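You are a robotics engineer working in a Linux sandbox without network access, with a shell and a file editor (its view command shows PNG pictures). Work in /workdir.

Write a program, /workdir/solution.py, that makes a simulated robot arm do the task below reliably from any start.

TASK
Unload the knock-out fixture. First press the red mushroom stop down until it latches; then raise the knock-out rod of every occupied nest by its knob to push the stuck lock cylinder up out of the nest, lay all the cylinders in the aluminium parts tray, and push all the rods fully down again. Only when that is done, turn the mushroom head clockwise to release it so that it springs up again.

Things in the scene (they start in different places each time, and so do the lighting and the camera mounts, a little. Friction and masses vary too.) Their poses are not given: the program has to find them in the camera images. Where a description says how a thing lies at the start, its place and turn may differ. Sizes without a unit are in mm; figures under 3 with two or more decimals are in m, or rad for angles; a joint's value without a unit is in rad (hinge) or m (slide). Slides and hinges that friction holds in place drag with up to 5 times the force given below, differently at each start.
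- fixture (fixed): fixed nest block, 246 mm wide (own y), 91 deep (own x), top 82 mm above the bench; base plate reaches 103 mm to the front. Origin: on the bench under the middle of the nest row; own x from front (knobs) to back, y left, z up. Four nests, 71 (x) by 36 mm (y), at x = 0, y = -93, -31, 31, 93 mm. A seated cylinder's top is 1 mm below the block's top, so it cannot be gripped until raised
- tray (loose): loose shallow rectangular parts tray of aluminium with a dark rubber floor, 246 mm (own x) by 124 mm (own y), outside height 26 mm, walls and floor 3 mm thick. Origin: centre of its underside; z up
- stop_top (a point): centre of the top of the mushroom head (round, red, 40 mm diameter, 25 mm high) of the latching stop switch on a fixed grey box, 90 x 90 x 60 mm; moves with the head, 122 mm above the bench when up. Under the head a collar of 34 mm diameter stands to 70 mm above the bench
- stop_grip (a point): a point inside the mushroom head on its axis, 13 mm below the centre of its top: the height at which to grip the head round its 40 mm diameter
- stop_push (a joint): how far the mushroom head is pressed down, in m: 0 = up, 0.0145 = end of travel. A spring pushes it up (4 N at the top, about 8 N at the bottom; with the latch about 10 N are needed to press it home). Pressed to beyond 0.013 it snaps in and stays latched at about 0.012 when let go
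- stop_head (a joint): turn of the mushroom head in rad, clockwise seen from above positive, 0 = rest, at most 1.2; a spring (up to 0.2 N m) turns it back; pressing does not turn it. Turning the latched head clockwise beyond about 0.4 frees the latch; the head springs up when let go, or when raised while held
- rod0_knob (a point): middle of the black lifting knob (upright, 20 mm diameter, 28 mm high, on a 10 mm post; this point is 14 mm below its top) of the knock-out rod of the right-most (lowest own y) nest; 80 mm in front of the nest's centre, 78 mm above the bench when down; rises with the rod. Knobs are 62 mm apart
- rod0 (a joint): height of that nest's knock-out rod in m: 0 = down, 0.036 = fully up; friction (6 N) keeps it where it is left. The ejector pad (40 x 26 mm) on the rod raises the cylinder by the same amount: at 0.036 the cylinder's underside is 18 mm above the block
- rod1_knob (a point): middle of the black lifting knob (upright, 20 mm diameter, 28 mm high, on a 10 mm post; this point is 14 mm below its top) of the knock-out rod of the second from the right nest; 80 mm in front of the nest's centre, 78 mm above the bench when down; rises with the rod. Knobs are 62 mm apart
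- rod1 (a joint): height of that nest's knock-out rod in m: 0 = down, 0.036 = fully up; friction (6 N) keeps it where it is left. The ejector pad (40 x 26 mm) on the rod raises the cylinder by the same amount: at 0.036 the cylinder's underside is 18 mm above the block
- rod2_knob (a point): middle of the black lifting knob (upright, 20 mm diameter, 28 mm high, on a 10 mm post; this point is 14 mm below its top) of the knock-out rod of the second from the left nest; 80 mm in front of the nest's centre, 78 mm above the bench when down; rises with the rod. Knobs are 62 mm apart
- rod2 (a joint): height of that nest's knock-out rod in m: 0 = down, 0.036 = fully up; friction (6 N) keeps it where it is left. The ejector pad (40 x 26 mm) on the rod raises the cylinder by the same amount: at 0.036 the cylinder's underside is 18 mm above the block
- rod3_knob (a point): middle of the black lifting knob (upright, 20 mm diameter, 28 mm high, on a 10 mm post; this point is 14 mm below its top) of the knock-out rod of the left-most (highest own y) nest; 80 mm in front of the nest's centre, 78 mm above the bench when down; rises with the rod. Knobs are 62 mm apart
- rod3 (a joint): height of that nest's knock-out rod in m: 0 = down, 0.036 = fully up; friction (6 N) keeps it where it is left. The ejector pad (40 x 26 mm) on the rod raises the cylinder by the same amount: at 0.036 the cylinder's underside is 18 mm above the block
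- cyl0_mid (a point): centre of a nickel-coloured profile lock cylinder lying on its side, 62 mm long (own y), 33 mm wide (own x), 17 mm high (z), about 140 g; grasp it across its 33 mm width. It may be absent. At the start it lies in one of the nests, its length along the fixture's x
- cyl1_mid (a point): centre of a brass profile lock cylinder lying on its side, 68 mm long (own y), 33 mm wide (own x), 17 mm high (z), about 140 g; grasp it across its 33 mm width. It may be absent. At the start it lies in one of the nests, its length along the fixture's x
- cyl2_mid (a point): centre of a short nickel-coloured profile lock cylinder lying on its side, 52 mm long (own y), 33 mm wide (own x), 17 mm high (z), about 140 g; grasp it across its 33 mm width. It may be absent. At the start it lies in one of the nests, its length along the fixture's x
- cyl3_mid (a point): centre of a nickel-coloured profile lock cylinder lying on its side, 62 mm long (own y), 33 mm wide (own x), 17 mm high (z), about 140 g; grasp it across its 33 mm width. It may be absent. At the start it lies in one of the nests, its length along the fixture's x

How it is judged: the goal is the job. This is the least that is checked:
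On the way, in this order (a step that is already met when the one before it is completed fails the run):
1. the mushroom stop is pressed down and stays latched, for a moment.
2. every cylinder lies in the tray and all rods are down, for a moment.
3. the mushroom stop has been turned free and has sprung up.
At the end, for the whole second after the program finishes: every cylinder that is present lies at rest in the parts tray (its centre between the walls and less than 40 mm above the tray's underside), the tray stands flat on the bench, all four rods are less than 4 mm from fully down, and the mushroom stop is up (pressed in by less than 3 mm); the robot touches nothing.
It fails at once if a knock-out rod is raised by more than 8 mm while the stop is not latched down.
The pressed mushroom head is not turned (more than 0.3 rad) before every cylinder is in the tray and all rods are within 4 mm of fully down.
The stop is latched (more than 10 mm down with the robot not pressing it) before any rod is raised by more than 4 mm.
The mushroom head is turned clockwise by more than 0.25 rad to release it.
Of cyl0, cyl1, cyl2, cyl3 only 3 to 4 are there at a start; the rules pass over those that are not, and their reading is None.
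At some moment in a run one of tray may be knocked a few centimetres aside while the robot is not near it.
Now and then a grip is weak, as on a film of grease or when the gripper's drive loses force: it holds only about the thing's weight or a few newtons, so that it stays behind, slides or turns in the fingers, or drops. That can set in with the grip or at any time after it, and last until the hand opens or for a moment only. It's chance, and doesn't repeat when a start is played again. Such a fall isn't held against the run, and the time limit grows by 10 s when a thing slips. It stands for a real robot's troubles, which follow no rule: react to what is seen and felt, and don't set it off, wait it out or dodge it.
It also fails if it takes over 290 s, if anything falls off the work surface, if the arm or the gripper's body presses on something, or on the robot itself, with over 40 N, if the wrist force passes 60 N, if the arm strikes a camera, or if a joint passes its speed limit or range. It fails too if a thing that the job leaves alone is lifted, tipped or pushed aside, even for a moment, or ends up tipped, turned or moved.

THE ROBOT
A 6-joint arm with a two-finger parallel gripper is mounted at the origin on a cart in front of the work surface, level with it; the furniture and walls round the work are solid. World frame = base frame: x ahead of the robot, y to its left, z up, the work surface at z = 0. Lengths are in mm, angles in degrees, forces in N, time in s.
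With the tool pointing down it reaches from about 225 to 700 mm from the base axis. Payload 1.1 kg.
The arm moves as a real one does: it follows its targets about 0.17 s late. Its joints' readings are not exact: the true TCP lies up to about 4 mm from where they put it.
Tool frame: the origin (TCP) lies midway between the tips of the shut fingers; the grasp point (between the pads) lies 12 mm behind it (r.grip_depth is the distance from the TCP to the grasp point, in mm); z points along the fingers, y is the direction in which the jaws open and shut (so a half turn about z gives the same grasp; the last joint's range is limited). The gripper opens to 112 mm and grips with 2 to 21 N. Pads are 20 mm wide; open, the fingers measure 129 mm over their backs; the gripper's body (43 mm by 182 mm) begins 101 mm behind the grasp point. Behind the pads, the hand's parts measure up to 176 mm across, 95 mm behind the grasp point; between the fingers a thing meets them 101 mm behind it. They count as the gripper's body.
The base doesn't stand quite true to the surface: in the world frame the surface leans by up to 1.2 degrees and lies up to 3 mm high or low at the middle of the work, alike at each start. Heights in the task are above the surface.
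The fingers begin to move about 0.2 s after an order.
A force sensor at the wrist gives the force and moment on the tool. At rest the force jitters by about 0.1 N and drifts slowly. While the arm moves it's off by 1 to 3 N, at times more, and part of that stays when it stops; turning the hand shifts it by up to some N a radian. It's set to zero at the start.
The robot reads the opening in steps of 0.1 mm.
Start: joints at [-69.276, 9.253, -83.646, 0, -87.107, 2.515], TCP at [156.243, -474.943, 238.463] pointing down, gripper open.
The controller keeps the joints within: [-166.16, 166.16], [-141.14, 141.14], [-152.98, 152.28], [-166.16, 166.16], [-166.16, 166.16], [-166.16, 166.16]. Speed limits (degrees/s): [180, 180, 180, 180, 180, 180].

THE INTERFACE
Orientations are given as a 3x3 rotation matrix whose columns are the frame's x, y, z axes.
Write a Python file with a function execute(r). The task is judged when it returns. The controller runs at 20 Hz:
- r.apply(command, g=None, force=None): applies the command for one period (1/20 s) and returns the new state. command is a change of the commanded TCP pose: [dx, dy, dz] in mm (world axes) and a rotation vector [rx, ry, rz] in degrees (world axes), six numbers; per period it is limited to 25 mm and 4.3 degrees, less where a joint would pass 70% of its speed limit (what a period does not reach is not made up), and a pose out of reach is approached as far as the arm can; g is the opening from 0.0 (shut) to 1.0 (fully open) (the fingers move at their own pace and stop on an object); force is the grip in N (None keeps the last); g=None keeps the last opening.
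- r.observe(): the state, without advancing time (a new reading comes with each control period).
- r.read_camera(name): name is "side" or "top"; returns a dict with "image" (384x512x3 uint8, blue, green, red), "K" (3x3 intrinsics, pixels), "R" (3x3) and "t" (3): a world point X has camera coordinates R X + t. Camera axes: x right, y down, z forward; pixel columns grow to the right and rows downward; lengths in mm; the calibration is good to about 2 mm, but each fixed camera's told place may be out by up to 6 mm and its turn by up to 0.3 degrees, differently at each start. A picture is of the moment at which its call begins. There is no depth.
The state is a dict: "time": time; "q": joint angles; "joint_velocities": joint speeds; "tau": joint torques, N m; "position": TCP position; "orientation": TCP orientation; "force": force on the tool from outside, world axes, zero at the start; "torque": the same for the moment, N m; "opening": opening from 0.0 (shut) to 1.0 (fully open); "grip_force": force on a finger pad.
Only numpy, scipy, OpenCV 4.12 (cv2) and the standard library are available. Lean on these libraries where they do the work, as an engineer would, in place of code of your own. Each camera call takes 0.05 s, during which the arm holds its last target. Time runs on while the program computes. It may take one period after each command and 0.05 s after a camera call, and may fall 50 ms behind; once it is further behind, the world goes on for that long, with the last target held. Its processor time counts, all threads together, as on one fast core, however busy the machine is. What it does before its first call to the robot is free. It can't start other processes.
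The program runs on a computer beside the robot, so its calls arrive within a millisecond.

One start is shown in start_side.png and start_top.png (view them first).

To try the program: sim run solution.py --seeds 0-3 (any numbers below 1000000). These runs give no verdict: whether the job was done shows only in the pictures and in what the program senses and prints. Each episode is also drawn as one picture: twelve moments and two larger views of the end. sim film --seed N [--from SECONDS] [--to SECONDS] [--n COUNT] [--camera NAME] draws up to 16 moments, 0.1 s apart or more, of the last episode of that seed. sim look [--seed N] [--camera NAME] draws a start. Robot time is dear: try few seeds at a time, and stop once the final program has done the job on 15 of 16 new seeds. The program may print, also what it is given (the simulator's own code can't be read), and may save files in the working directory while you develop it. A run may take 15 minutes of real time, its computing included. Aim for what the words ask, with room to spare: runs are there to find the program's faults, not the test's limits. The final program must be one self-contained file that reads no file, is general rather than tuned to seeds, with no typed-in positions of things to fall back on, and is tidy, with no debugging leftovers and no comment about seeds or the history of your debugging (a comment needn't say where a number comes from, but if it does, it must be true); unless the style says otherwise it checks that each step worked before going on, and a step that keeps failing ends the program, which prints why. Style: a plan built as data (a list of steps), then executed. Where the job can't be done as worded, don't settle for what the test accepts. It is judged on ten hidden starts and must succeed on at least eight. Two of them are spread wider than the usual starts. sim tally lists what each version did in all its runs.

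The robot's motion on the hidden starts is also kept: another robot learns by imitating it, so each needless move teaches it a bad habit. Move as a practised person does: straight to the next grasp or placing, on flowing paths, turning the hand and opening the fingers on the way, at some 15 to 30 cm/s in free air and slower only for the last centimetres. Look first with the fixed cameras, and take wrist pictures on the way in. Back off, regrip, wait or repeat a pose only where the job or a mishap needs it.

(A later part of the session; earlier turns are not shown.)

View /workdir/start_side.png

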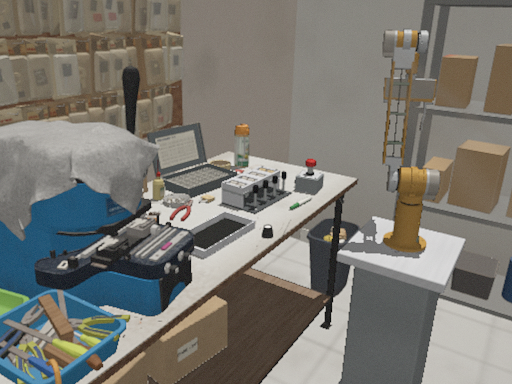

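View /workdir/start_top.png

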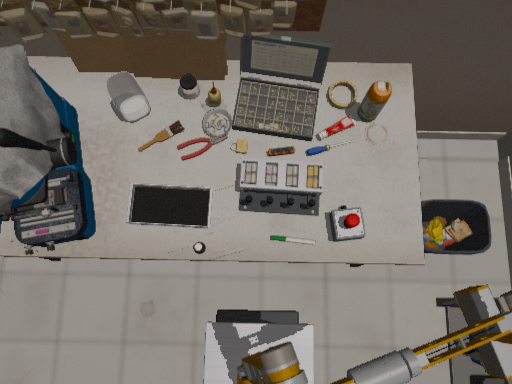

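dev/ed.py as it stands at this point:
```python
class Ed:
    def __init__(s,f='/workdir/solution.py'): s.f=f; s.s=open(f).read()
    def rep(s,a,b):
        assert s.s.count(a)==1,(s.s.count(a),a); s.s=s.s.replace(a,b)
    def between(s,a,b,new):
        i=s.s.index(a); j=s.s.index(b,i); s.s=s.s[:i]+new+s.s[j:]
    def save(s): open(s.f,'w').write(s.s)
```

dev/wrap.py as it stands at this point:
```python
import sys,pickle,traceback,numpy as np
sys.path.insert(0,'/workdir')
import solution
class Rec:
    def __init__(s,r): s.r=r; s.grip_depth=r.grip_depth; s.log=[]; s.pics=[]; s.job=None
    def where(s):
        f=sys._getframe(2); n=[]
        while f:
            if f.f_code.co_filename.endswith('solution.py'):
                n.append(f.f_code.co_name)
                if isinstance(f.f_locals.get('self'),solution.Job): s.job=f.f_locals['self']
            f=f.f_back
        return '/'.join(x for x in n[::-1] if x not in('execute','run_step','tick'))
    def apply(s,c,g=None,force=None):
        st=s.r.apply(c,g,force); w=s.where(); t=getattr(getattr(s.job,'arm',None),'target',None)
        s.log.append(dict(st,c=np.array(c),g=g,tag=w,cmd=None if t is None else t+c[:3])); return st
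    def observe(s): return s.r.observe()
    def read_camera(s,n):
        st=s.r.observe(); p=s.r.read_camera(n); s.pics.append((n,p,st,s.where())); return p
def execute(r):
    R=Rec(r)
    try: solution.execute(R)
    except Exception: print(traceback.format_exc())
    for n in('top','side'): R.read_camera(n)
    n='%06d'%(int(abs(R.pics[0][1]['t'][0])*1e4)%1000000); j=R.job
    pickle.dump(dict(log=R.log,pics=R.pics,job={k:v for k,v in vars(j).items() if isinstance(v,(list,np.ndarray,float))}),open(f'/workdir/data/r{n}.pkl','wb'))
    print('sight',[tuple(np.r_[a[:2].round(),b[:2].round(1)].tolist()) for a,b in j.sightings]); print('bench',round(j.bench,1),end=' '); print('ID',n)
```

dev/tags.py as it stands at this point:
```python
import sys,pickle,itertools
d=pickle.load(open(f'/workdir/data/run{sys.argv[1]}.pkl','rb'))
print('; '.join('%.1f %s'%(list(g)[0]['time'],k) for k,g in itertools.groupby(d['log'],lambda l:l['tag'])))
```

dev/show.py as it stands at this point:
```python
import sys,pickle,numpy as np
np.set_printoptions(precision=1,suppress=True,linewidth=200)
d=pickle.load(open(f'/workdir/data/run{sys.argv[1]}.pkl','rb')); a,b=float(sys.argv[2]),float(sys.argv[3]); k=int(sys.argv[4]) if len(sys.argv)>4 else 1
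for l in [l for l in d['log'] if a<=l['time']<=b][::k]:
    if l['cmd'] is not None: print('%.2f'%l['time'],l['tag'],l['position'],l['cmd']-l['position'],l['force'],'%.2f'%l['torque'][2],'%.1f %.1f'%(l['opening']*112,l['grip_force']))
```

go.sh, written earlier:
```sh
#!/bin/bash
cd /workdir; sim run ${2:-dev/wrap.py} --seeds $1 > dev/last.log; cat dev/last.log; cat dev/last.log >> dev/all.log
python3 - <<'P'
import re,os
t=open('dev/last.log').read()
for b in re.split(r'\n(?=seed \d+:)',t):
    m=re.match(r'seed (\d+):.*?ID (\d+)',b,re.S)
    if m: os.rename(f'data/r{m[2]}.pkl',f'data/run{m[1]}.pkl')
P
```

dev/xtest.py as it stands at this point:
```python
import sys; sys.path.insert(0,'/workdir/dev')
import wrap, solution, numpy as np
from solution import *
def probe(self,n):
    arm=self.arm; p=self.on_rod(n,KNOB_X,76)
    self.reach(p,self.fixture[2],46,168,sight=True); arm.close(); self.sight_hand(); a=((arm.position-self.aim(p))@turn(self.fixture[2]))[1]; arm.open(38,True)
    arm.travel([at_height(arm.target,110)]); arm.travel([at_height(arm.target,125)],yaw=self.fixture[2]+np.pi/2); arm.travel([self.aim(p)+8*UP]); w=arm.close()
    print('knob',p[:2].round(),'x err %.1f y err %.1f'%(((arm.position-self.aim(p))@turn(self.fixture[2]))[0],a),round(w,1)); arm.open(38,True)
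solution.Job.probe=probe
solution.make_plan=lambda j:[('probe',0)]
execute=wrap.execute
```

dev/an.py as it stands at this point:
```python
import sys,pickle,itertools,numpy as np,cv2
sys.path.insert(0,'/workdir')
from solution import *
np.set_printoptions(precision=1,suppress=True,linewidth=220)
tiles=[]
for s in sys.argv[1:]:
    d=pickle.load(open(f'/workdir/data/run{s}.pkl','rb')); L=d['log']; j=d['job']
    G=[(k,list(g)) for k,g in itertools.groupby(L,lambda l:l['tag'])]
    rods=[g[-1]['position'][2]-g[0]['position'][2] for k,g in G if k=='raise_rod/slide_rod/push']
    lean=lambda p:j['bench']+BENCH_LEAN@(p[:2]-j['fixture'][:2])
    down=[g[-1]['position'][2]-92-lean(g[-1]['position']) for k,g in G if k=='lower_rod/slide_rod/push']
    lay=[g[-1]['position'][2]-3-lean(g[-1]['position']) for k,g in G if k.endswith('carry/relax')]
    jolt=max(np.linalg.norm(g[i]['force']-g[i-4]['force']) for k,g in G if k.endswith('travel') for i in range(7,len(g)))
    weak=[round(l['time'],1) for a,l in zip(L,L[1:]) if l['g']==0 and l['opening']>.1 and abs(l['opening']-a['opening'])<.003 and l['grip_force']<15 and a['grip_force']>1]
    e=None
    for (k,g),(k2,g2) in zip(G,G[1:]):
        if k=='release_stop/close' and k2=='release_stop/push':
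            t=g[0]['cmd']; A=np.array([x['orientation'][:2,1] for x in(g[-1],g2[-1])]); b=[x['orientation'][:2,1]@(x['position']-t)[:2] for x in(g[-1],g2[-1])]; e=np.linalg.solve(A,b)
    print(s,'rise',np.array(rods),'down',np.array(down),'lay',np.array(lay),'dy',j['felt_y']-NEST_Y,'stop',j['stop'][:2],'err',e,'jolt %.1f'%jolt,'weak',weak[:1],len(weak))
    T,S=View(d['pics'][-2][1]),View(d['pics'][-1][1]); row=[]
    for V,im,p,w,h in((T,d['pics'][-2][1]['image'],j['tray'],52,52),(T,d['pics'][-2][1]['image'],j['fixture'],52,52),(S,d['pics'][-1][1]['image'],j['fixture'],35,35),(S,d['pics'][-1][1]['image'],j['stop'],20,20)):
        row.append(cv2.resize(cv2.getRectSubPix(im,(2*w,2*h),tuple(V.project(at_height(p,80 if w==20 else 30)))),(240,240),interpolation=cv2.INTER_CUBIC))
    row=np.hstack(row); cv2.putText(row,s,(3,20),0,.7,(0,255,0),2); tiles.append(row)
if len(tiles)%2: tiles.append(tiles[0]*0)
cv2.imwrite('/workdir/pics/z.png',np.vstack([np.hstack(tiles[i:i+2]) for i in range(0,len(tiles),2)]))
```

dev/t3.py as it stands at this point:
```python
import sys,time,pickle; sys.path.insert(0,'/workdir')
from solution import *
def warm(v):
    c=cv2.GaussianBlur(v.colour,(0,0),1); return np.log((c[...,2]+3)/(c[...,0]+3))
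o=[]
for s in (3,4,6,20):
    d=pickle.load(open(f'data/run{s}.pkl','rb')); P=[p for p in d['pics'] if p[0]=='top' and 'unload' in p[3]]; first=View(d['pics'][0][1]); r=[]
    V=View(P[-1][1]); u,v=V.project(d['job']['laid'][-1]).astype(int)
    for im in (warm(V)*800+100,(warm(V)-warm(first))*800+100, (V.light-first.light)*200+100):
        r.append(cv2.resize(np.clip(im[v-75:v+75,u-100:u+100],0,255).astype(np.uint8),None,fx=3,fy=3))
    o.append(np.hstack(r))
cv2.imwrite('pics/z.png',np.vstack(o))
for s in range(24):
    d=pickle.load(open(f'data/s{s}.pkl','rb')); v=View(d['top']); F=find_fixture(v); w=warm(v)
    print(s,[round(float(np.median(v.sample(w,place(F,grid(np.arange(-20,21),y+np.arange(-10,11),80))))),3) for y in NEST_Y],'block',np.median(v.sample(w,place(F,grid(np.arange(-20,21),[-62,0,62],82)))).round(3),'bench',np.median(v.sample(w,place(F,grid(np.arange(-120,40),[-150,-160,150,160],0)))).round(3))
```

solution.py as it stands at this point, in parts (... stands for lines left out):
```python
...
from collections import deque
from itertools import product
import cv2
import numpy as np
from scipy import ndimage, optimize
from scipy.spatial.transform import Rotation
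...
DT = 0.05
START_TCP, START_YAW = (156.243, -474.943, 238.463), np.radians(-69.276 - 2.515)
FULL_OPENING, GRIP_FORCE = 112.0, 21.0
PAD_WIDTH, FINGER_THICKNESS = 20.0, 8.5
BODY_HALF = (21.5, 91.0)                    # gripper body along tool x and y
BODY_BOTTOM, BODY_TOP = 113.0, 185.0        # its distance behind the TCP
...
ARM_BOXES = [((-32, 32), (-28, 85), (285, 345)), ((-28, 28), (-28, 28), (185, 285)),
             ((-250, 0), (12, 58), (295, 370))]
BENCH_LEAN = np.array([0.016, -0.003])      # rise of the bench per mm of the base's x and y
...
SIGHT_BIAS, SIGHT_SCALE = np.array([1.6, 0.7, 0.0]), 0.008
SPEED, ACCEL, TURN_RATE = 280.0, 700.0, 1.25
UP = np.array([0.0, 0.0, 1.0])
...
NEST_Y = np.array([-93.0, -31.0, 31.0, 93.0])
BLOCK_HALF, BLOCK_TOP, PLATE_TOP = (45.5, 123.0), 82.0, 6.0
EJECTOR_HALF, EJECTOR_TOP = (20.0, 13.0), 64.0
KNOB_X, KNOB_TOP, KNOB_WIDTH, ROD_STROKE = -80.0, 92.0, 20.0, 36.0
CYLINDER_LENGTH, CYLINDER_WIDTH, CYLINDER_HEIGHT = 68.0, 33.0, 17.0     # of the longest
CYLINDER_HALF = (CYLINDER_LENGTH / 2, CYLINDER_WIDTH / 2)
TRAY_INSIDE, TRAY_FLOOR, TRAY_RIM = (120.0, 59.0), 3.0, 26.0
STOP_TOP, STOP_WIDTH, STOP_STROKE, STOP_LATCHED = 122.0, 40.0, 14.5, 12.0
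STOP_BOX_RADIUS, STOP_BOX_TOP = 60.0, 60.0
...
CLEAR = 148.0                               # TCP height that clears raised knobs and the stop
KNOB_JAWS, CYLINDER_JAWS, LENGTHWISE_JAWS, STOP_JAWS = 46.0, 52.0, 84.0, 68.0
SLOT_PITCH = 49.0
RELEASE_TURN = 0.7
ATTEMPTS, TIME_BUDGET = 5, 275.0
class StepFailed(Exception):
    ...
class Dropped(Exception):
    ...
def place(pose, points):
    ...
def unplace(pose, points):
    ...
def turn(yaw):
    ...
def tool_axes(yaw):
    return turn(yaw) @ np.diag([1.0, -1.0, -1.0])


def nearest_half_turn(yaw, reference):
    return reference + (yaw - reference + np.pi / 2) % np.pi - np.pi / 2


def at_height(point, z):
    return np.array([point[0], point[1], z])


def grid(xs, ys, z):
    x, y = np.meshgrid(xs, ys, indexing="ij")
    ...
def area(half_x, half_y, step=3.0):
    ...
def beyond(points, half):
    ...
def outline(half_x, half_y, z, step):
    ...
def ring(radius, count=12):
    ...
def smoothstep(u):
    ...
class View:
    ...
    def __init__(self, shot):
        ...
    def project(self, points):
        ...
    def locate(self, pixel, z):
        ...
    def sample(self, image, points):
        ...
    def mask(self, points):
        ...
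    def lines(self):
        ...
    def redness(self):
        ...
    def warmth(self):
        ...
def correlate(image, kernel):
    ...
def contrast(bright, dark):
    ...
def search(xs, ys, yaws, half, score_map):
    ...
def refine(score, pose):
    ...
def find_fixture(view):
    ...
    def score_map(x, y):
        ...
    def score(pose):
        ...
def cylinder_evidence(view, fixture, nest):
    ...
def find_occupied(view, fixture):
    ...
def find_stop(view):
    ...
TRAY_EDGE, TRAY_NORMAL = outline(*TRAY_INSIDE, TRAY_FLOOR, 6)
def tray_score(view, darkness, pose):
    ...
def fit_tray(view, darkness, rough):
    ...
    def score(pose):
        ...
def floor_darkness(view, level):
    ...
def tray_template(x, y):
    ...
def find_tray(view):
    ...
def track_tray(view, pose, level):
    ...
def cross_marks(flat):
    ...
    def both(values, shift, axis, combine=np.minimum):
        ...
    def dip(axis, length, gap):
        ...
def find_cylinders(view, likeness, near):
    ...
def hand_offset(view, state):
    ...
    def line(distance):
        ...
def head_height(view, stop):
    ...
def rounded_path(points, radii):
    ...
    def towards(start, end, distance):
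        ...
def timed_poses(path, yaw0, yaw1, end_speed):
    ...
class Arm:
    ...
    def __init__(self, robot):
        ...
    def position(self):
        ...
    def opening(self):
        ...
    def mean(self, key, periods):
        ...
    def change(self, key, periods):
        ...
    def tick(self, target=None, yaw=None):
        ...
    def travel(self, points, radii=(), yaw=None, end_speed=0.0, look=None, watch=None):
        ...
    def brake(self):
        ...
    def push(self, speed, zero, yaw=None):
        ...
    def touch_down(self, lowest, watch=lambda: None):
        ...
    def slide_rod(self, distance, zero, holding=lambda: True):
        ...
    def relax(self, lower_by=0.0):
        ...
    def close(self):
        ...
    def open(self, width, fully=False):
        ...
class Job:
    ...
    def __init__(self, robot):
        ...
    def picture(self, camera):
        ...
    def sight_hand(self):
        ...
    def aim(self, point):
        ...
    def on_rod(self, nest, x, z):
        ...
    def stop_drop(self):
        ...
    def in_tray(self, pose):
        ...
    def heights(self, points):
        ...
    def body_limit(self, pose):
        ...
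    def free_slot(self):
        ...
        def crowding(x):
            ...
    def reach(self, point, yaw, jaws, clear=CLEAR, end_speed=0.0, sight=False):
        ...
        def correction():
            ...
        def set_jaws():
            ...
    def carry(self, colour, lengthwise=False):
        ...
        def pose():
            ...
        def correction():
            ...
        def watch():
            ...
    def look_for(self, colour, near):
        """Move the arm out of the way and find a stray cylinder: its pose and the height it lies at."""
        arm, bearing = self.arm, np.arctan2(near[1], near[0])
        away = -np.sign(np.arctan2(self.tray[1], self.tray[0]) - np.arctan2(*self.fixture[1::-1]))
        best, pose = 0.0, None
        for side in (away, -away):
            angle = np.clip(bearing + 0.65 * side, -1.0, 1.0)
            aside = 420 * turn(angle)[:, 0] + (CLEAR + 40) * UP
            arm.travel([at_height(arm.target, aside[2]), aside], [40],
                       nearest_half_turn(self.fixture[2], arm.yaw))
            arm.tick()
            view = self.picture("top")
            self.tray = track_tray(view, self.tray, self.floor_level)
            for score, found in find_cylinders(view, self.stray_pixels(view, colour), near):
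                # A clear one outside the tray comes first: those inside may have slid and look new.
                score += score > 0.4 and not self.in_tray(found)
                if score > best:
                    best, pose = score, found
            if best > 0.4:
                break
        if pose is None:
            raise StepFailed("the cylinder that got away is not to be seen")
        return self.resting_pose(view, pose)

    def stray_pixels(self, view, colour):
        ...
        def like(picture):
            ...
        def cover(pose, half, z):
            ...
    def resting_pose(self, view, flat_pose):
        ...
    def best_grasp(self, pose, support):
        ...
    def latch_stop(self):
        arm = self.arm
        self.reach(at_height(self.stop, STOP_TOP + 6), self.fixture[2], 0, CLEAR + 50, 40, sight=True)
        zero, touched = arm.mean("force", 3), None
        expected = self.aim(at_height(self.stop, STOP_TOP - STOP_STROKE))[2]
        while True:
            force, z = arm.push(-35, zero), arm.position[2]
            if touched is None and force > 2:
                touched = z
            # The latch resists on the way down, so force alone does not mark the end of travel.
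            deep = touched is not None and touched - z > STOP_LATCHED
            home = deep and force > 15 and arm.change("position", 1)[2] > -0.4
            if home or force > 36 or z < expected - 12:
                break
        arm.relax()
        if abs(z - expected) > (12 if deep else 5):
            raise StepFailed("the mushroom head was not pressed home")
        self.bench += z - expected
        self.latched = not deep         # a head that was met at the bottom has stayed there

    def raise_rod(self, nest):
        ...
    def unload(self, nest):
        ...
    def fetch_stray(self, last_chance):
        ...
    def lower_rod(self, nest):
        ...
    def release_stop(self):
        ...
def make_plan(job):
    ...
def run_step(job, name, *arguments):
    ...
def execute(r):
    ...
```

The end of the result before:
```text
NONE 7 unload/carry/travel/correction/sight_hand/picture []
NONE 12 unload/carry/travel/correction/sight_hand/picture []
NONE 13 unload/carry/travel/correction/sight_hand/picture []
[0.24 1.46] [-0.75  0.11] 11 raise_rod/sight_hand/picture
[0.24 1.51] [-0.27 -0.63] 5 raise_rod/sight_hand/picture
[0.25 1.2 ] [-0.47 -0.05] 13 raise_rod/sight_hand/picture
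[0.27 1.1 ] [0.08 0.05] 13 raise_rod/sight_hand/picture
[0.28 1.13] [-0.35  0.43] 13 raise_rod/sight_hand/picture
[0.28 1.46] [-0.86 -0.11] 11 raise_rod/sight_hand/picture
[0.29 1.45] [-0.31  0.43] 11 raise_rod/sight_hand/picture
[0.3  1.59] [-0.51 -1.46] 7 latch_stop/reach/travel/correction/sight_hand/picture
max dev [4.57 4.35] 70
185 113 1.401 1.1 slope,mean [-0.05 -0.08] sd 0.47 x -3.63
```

```bash
cd /workdir; python3 - <<'E'
import sys; sys.path.insert(0,'dev')
from ed import Ed
e=Ed()
e.rep('''        self.reach(at_height(self.stop, STOP_TOP + 6), self.fixture[2], 0, CLEAR + 50, 40, sight=True)
''','''        yaw = (self.fixture[2] + bearing(self.stop)) / 2       # keeps the body out from under the arm
        self.reach(at_height(self.stop, STOP_TOP + 6), yaw, 0, CLEAR + 50, 40, sight=True)
''')
e.rep('''def at_height(''','''def bearing(point):
    return np.arctan2(point[1], point[0])


def at_height(''')
e.rep('''        arm, bearing = self.arm, np.arctan2(near[1], near[0])
        away = -np.sign(np.arctan2(self.tray[1], self.tray[0]) - np.arctan2(*self.fixture[1::-1]))''','''        arm, away = self.arm, np.sign(bearing(self.fixture) - bearing(self.tray))''')
e.rep('np.clip(bearing + 0.65','np.clip(bearing(near) + 0.65')
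e.save()
E
cat > dev/inject.py <<'E'
import sys; sys.path.insert(0,'/workdir/dev')
import wrap, numpy as np
class Bad(wrap.Rec):
    rng=None; ev=None; last=''; n=dict(knob=0,cyl=0,stop=0)
    def apply(s,c,g=None,force=None):
        w=s.where(); t=s.r.observe()['time']
        if s.rng is None: s.rng=np.random.default_rng(int(abs(s.pics[0][1]['t'][0])*1e4)+SALT)
        if w!=s.last and w.endswith('/close'):
            kind={'raise_rod':'knob','release_stop':'stop'}.get(w.split('/')[0],'cyl'); s.ev=None
            if s.n[kind]<LIM[kind] and s.rng.random()<P[kind]:
                s.n[kind]+=1
                d=0.55 if s.rng.random()<.25 else s.rng.uniform(.7,2.2 if kind=='cyl' else 1.3)
                s.ev=(kind,t+d,t+d+(.25 if kind!='cyl' and s.rng.random()<.3 else 9)); print('INJECT',kind,'t=%.1f +%.2f for %.2f'%(t,d,s.ev[2]-s.ev[1]))
        s.last=w
        if g>0 and s.ev: s.ev=None
        fake=None
        if s.ev and s.ev[1]<=t<s.ev[2]:
            if s.ev[0]=='cyl':
                if not hasattr(s,'w0') or s.w0 is None: s.w0=s.r.observe()['opening']
                if t<s.ev[1]+.45: g=s.w0+.03
                fake=max(0,s.w0-max(0,t-s.ev[1]-.3)*1.1)
            else: force=2
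        else: s.w0=None
        st=s.r.apply(c,g,force)
        if fake is not None: st=dict(st,opening=min(fake,st['opening']))
        T=getattr(getattr(s.job,'arm',None),'target',None); s.log.append(dict(st,c=np.array(c),g=g,tag=w,cmd=T+c[:3])); return st
SALT=0; LIM=dict(knob=2,cyl=2,stop=1); P=dict(knob=.5,cyl=.6,stop=.6)
wrap.Rec=Bad
execute=wrap.execute
E
dev/go.sh 19-22 dev/inject.py | grep -v -e sight -e drawn -e printed; python3 dev/an.py {19..22}
```

View /workdir/pics/z.png

```text
seed 19: ran (59.08 s, 0.28 s of it while the program computed)
  peaks (forces smoothed over 0.04 s; joint_speed as a share of its limit): {'wrist_N': 27.95, 'joint_speed': 0.39}
    INJECT knob t=6.6 +1.22 for 9.00
    raise_rod 1, attempt 1: the knob slipped before the rod was fully up
    INJECT knob t=13.2 +0.55 for 9.00
    raise_rod 2, attempt 1: the knob slipped before the rod was fully up
    INJECT stop t=51.0 +0.55 for 9.00
    release_stop, attempt 1: the mushroom head has not sprung up
    done: 3 cylinders in the tray, rods down, stop released
    bench 2.3 ID 172444
seed 20: ran (54.6 s, 0.6 s of it while the program computed)
  peaks (forces smoothed over 0.04 s; joint_speed as a share of its limit): {'wrist_N': 30.77, 'joint_speed': 0.39}
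    INJECT knob t=6.6 +0.70 for 0.25
    raise_rod 1, attempt 1: the knob slipped before the rod was fully up
    INJECT knob t=9.5 +0.55 for 0.25
    INJECT cyl t=20.4 +1.80 for 9.00
    a cylinder slipped out of the fingers at [475. 380.  93.]
    INJECT cyl t=27.6 +0.55 for 9.00
    a cylinder slipped out of the fingers at [498. 140. 110.]
    unload 2, attempt 1: the cylinder stayed behind
    done: 3 cylinders in the tray, rods down, stop released
    bench 1.1 ID 519295
seed 21: ran (100.92 s, 3.17 s of it while the program computed)
  peaks (forces smoothed over 0.04 s; joint_speed as a share of its limit): {'wrist_N': 28.38, 'joint_speed': 0.31}
    INJECT cyl t=21.1 +0.78 for 9.00
    a cylinder slipped out of the fingers at [511. 212. 142.]
    INJECT cyl t=34.2 +1.71 for 9.00
    a cylinder slipped out of the fingers at [481. 310. 148.]
    fetch_stray True, attempt 1: the jaws closed on nothing
    fetch_stray True, attempt 2: the jaws closed on nothing
    fetch_stray True, attempt 3: the jaws closed on nothing
    fetch_stray True, attempt 4: the jaws closed on nothing
    fetch_stray True, attempt 5: the jaws closed on nothing
    stopped: fetch_stray True failed 5 times
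    bench 1.3 ID 024148
seed 22: ran (64.37 s, 0.57 s of it while the program computed)
  peaks (forces smoothed over 0.04 s; joint_speed as a share of its limit): {'wrist_N': 28.67, 'joint_speed': 0.54}
    INJECT cyl t=20.2 +0.55 for 9.00
    a cylinder slipped out of the fingers at [579. 142. 110.]
    unload 3, attempt 1: the cylinder stayed behind
    INJECT cyl t=23.0 +1.51 for 9.00
    a cylinder slipped out of the fingers at [475. 267. 147.]
    done: 4 cylinders in the tray, rods down, stop released
    bench 1.9 ID 008403
4 run
19 rise [45.8 14.3 27.9 36.5 36.4] down [0.2 0.1 0.1] lay [0.6 0.7 0.8] dy [0.  0.8 0.6 0.4] stop [ 403.1 -416.4] err [ 0.7 -1.1] jolt 3.6 weak [7.9] 28
20 rise [49.5  0.6 36.5 36.5] down [-0.1 -0.1 -0.1] lay [0.5 2. ] dy [0.  2.  1.6 1.7] stop [ 527.4 -288.8] err [2.  2.6] jolt 3.4 weak [7.4] 7
21 rise [36.5 36.5 36.4 36.5] down [-0.1 -0.1 -0.1 -0. ] lay [4.5 0.4 0.5] dy [-0.2  0.2  0.3  0.3] stop [ 563.3 -371.5] err None jolt 4.4 weak [] 0
22 rise [36.4 36.5 36.5 36.5] down [0.2 0.2 0.2 0.2] lay [0.7 0.8 1. ] dy [-0.5 -0.7 -0.2 -0.5] stop [ 431.7 -257.7] err [ 1.7 -1.5] jolt 3.9 weak [] 0
```

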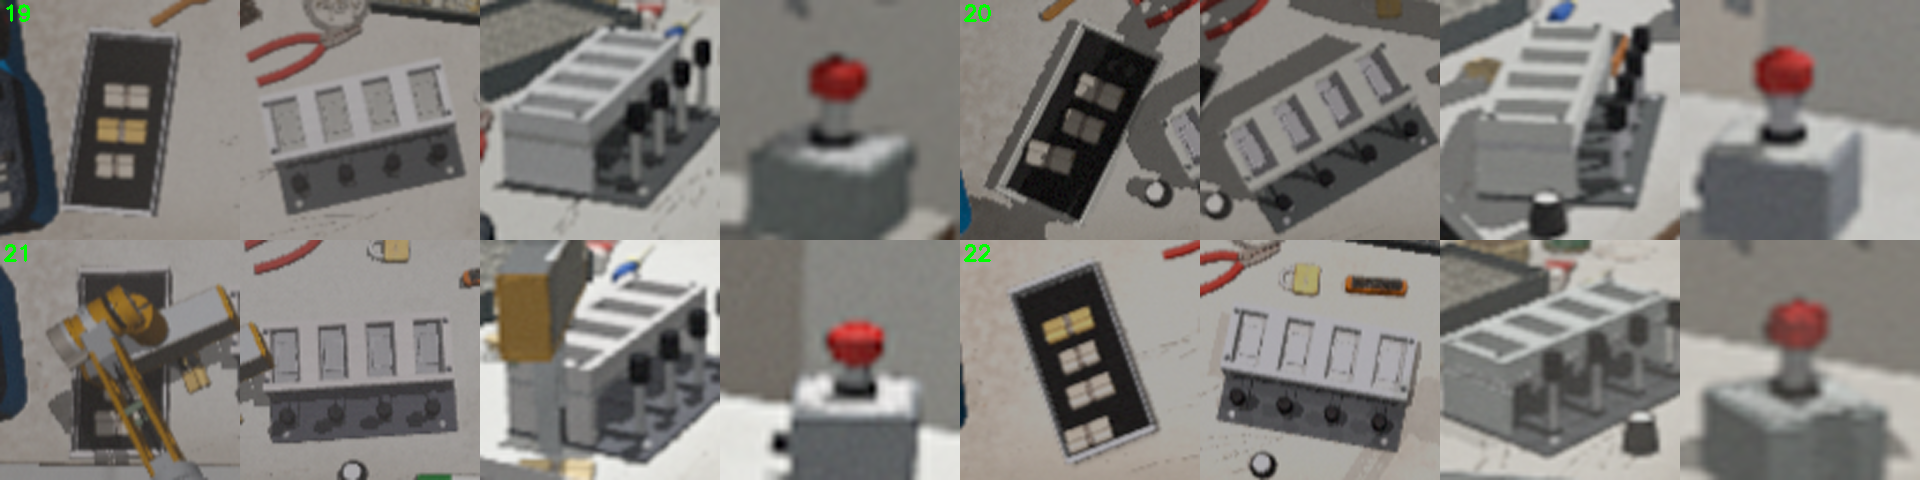

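```bash
cd /workdir; cat > dev/looks.py <<'E'
import sys,pickle; sys.path.insert(0,'/workdir')
from solution import *
o=[]
for s in sys.argv[1:]:
    d=pickle.load(open(f'data/run{s}.pkl','rb')); j=d['job']; print(j['strays'],j['laid'])
    for n,p,st,w in d['pics']:
        if 'look_for' in w:
            V=View(p); im=cv2.resize(cv2.getRectSubPix(p['image'],(160,130),tuple(V.project(at_height((j['tray']*.6+j['fixture']*.4),0)))),None,fx=3,fy=3,interpolation=cv2.INTER_CUBIC); cv2.putText(im,'%s %.1f'%(s,st['time']),(3,20),0,.7,(0,255,0),2); o.append(im)
while len(o)%4: o.append(o[0]*0)
cv2.imwrite('pics/z.png',np.vstack([np.hstack(o[i:i+4]) for i in range(0,len(o),4)]))
E
python3 dev/looks.py 21; python3 dev/tags.py 21 | tr ';' '\n' | grep fetch | tr '\n' ';'; echo; python3 dev/show.py 19 7.5 10.4 2;  python3 dev/show.py 22 7.6 9
```

View /workdir/pics/z.png

```text
[(np.float32(0.468885), array([466.89482906, 298.07086174,   0.        ]))] [(np.float64(-85.5), 0.0, 1.5707963267948966), (np.float64(-36.5), 0.0, 1.5707963267948966), (np.float64(12.5), 0.0, 1.5707963267948966)]
 22.7 fetch_stray/look_for/travel; 25.0 fetch_stray/look_for; 25.5 fetch_stray/reach/travel; 27.4 fetch_stray/touch_down/push; 27.7 fetch_stray/relax; 27.7 fetch_stray/close; 28.3 fetch_stray/carry/travel; 30.8 fetch_stray/carry/touch_down/push; 31.1 fetch_stray/carry/relax; 31.2 fetch_stray/carry/open; 36.7 fetch_stray/look_for/travel; 39.3 fetch_stray/look_for; 45.2 fetch_stray/look_for/travel; 48.2 fetch_stray/look_for; 54.2 fetch_stray/look_for/travel; 57.2 fetch_stray/look_for; 67.3 fetch_stray/look_for/travel; 68.5 fetch_stray/look_for; 68.9 fetch_stray/reach/travel; 71.3 fetch_stray/touch_down/push; 71.5 fetch_stray/relax; 71.6 fetch_stray/close; 72.4 fetch_stray/open; 72.7 fetch_stray/look_for/travel; 75.3 fetch_stray/look_for; 75.6 fetch_stray/reach/travel; 78.0 fetch_stray/touch_down/push; 78.2 fetch_stray/relax; 78.3 fetch_stray/close; 79.1 fetch_stray/open; 79.4 fetch_stray/look_for/travel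; 82.0 fetch_stray/look_for; 82.4 fetch_stray/reach/travel; 84.8 fetch_stray/touch_down/push; 85.0 fetch_stray/relax; 85.0 fetch_stray/close; 85.8 fetch_stray/open; 86.2 fetch_stray/look_for/travel; 88.8 fetch_stray/look_for; 89.1 fetch_stray/reach/travel; 91.4 fetch_stray/touch_down/push; 91.7 fetch_stray/relax; 91.7 fetch_stray/close; 92.5 fetch_stray/open; 92.8 fetch_stray/look_for/travel; 95.4 fetch_stray/look_for; 95.8 fetch_stray/reach/travel; 98.2 fetch_stray/touch_down/push; 98.4 fetch_stray/relax; 98.5 fetch_stray/close; 99.3 fetch_stray/open;
7.53 raise_rod/slide_rod/push [520.4  64.9  71.8] [ 5.2 -1.2 23.5] [  8.4  -1.1 -15.6] 0.02 19.5 21.0
7.62 raise_rod/slide_rod/push [520.3  65.   77.6] [ 8.1 -1.6 25.7] [  6.5  -1.1 -16.3] 0.05 19.6 21.0
7.72 raise_rod/slide_rod/push [520.1  65.   83.6] [10.4 -2.  25.5] [  3.7  -0.5 -16.1] 0.05 19.6 21.0
7.83 raise_rod/slide_rod/push [520.   65.   89.9] [11.7 -2.2 21.9] [  0.4  -0.3 -16.2] 0.06 19.6 21.0
7.92 raise_rod/slide_rod/push [524.9  66.2 105.3] [ 6.4 -3.5  8.9] [-2.7 -0.5 -3.1] 0.00 19.8 2.0
8.03 raise_rod/slide_rod/push [529.5  67.1 113.3] [ 1.2 -4.6  3.3] [-1.5  1.4  0.2] -0.03 15.2 1.0
8.12 raise_rod/open [534.7  65.6 118.8] [-5.2  1.5 -5.3] [1.9 0.5 0.4] 0.00 1.9 0.0
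8.22 raise_rod/open [532.8  63.7 118.9] [-3.3  3.3 -5.4] [-0.8  0.  -0.1] 0.00 0.4 0.0
8.32 raise_rod/open [532.5  65.6 118. ] [-3.   1.4 -4.5] [-1.1 -0.1 -0.2] 0.01 3.4 0.0
8.43 raise_rod/open [532.7  66.5 117. ] [-3.2  0.5 -3.5] [-1.  -0.  -0.6] 0.00 15.0 0.0
8.53 raise_rod/open [531.7  66.4 116.2] [-2.2  0.7 -2.7] [-0.5 -0.2 -0.7] 0.00 28.2 0.0
8.62 raise_rod/open [531.   65.8 115.6] [-1.5  1.3 -2.1] [-0.4 -0.1 -0.3] -0.00 41.4 0.0
8.72 raise_rod/reach/travel [530.4  66.3 114.8] [-0.9  0.8 -0.4] [-0.9 -0.  -0.4] 0.01 45.5 0.0
8.82 raise_rod/reach/travel [529.6  66.6 114.6] [-0.1  0.5  6.6] [-0.7 -0.2 -0.4] -0.00 45.9 0.0
8.93 raise_rod/reach/travel [527.2  66.5 115.3] [ 2.1  0.6 19.5] [-0.8  0.2 -1.4] 0.00 46.0 0.0
9.03 raise_rod/reach/travel [527.   66.6 123.9] [ 0.4 -0.  22.2] [-1.2 -0.2 -0.7] 0.00 46.0 0.0
9.12 raise_rod/reach/travel [527.5  66.7 136.6] [-3.6 -1.  12.6] [-1.2 -0.4  0.1] 0.01 46.0 0.0
9.22 raise_rod/reach/travel [525.8  66.4 144.7] [-4.3 -1.3 -0.8] [-1.  -0.  -0.1] 0.01 46.0 0.0
9.32 raise_rod/reach/travel [525.2  66.3 146.7] [ -4.5  -1.4 -15.5] [-1.1  0.4  0.3] 0.00 46.0 0.0
9.43 raise_rod/reach/travel [523.2  66.  139.3] [ -2.6  -1.1 -21.8] [-0.3  0.4 -0.5] 0.01 46.0 0.0
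9.53 raise_rod/reach/travel [521.5  65.7 127.9] [ -0.9  -0.8 -21.5] [-0.5  0.5 -0.2] 0.01 46.0 0.0
9.62 raise_rod/reach/travel [521.5  65.7 115.3] [ -0.9  -0.8 -17.2] [ 0.2  0.  -0.6] 0.01 46.0 0.0
9.72 raise_rod/reach/travel [520.9  65.5 104.8] [ -0.3  -0.6 -12.3] [-0.6  0.4  0.2] 0.00 46.0 0.0
9.82 raise_rod/reach/travel [520.7  65.3  97.2] [-0.1 -0.4 -7.2] [-0.5 -0.   0.1] 0.00 46.0 0.0
9.93 raise_rod/close [520.6  65.1  92.6] [ 0.  -0.2 -3.2] [-0.2 -0.3 -0.5] 0.01 46.0 0.0
10.03 raise_rod/close [520.7  65.   90.6] [-0.1 -0.1 -1.1] [-0.3 -0.1 -0.3] 0.01 46.0 0.0
10.12 raise_rod/close [520.8  64.9  89.9] [-0.2 -0.  -0.5] [-0.4 -0.1 -0.4] -0.00 43.1 0.0
10.22 raise_rod/close [520.8  64.9  89.7] [-0.2 -0.  -0.3] [-0.3 -0.2 -0.5] 0.00 31.5 0.0
10.32 raise_rod/close [520.7  65.   89.6] [-0.1 -0.1 -0.2] [-0.4 -0.4 -0.1] 0.01 19.5 21.0
7.64 raise_rod/open [472.2 -29.3 103.2] [-0.1  0.  -7.9] [ -4.9   0.7 -13.6] -0.05 19.5 21.0
7.69 raise_rod/open [472.2 -29.3 103.1] [-0.2  0.  -7.9] [-6.4  0.5 -7.9] -0.05 19.5 21.0
7.74 raise_rod/open [472.3 -29.3 103.1] [-0.2  0.  -7.8] [-7.3  1.  -5.8] -0.04 19.5 21.0
7.79 raise_rod/open [472.3 -29.3 103.1] [-0.2  0.  -7.8] [-7.8  0.8 -4.6] -0.04 19.5 21.0
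7.84 raise_rod/open [480.  -30.  105.4] [ -7.9   0.8 -10.1] [1.2 0.8 1.7] -0.04 22.4 0.0
7.89 raise_rod/open [484.1 -30.7 108.5] [-12.    1.4 -13.3] [ 2.3 -0.6  1.9] -0.03 27.8 0.0
7.94 raise_rod/reach/travel [482.2 -30.8 107.9] [-10.2   1.6 -11.7] [ 1.1 -0.2  0.1] -0.03 34.2 0.0
7.99 raise_rod/reach/travel [480.7 -31.1 107.5] [-8.6  1.8 -8.8] [ 1.  -0.3  0.5] -0.02 40.5 0.0
8.04 raise_rod/reach/travel [480.3 -31.3 106.6] [-8.3  2.  -3.5] [ 1.2 -0.2  0.1] -0.03 44.1 0.0
8.09 raise_rod/reach/travel [479.4 -31.6 106.2] [-7.3  2.4  3. ] [ 0.7 -0.5  0.3] -0.04 45.3 0.0
8.14 raise_rod/reach/travel [477.6 -32.  106.4] [-5.5  2.8 10.7] [ 1.5 -0.9  0.3] -0.03 45.7 0.0
8.19 raise_rod/reach/travel [474.2 -31.4 107.3] [-2.1  2.3 18.7] [ 0.5  0.1 -0.9] -0.04 45.9 0.0
8.24 raise_rod/reach/travel [471.1 -30.9 110.9] [ 1.2  3.2 22.4] [ 1.3 -0.3 -0.1] -0.05 46.0 0.0
8.29 raise_rod/reach/travel [470.5 -30.4 116.8] [ 2.3  5.4 22.2] [ 1.3 -0.4  0. ] -0.04 46.0 0.0
8.34 raise_rod/reach/travel [471.7 -29.5 123.7] [ 1.8  8.3 19.5] [ 1.4 -0.8 -0.4] -0.03 46.0 0.0
8.39 raise_rod/reach/travel [473.5 -27.8 130.3] [ 0.8 11.7 16. ] [ 1.2 -1.  -0.1] -0.04 46.0 0.0
8.44 raise_rod/reach/travel [474.  -25.1 136. ] [ 1.5 15.7 12.1] [ 0.8 -0.5 -0.3] -0.02 46.0 0.0
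8.49 raise_rod/reach/travel [474.5 -21.2 140.5] [ 2.4 20.3  8.1] [ 0.9 -1.2  0.2] -0.03 46.0 0.0
8.54 raise_rod/reach/travel [475.3 -15.9 143.8] [ 3.2 24.4  4.8] [ 0.5 -1.9  0.6] -0.05 46.0 0.0
8.59 raise_rod/reach/travel [476.3  -9.2 146.2] [ 3.6 25.5  2. ] [ 1.  -1.   0.3] -0.04 46.0 0.0
8.64 raise_rod/reach/travel [477.5  -1.5 148.2] [ 3.4 23.8 -1.9] [1.5 0.5 0.7] -0.04 46.0 0.0
8.69 raise_rod/reach/travel [479.    6.3 149.1] [ 2.6 20.4 -5.8] [1.3 0.1 0.9] -0.04 46.0 0.0
8.74 raise_rod/reach/travel [480.   13.8 148.6] [ 2.2 16.  -9.6] [ 0.3 -0.3  0.6] -0.02 46.0 0.0
8.79 raise_rod/reach/travel [480.7  21.1 146.8] [  1.7  10.6 -13.6] [1.6 0.1 0.8] -0.03 46.0 0.0
8.84 raise_rod/reach/travel [481.9  26.5 144.2] [  0.6   5.7 -18.7] [ 0.9 -0.8  1. ] -0.04 46.0 0.0
8.89 raise_rod/reach/travel [483.9  29.6 140.9] [ -1.3   2.7 -24. ] [ 1.8 -1.2  1.4] -0.04 46.0 0.0
8.94 raise_rod/reach/travel [484.4  31.8 135.2] [ -1.9   0.5 -26.3] [2.4 0.1 0.4] -0.03 46.0 0.0
8.99 raise_rod/reach/travel [484.3  32.7 127.8] [ -1.8  -0.4 -26.3] [ 2.3 -0.7 -0.4] -0.04 46.0 0.0
```

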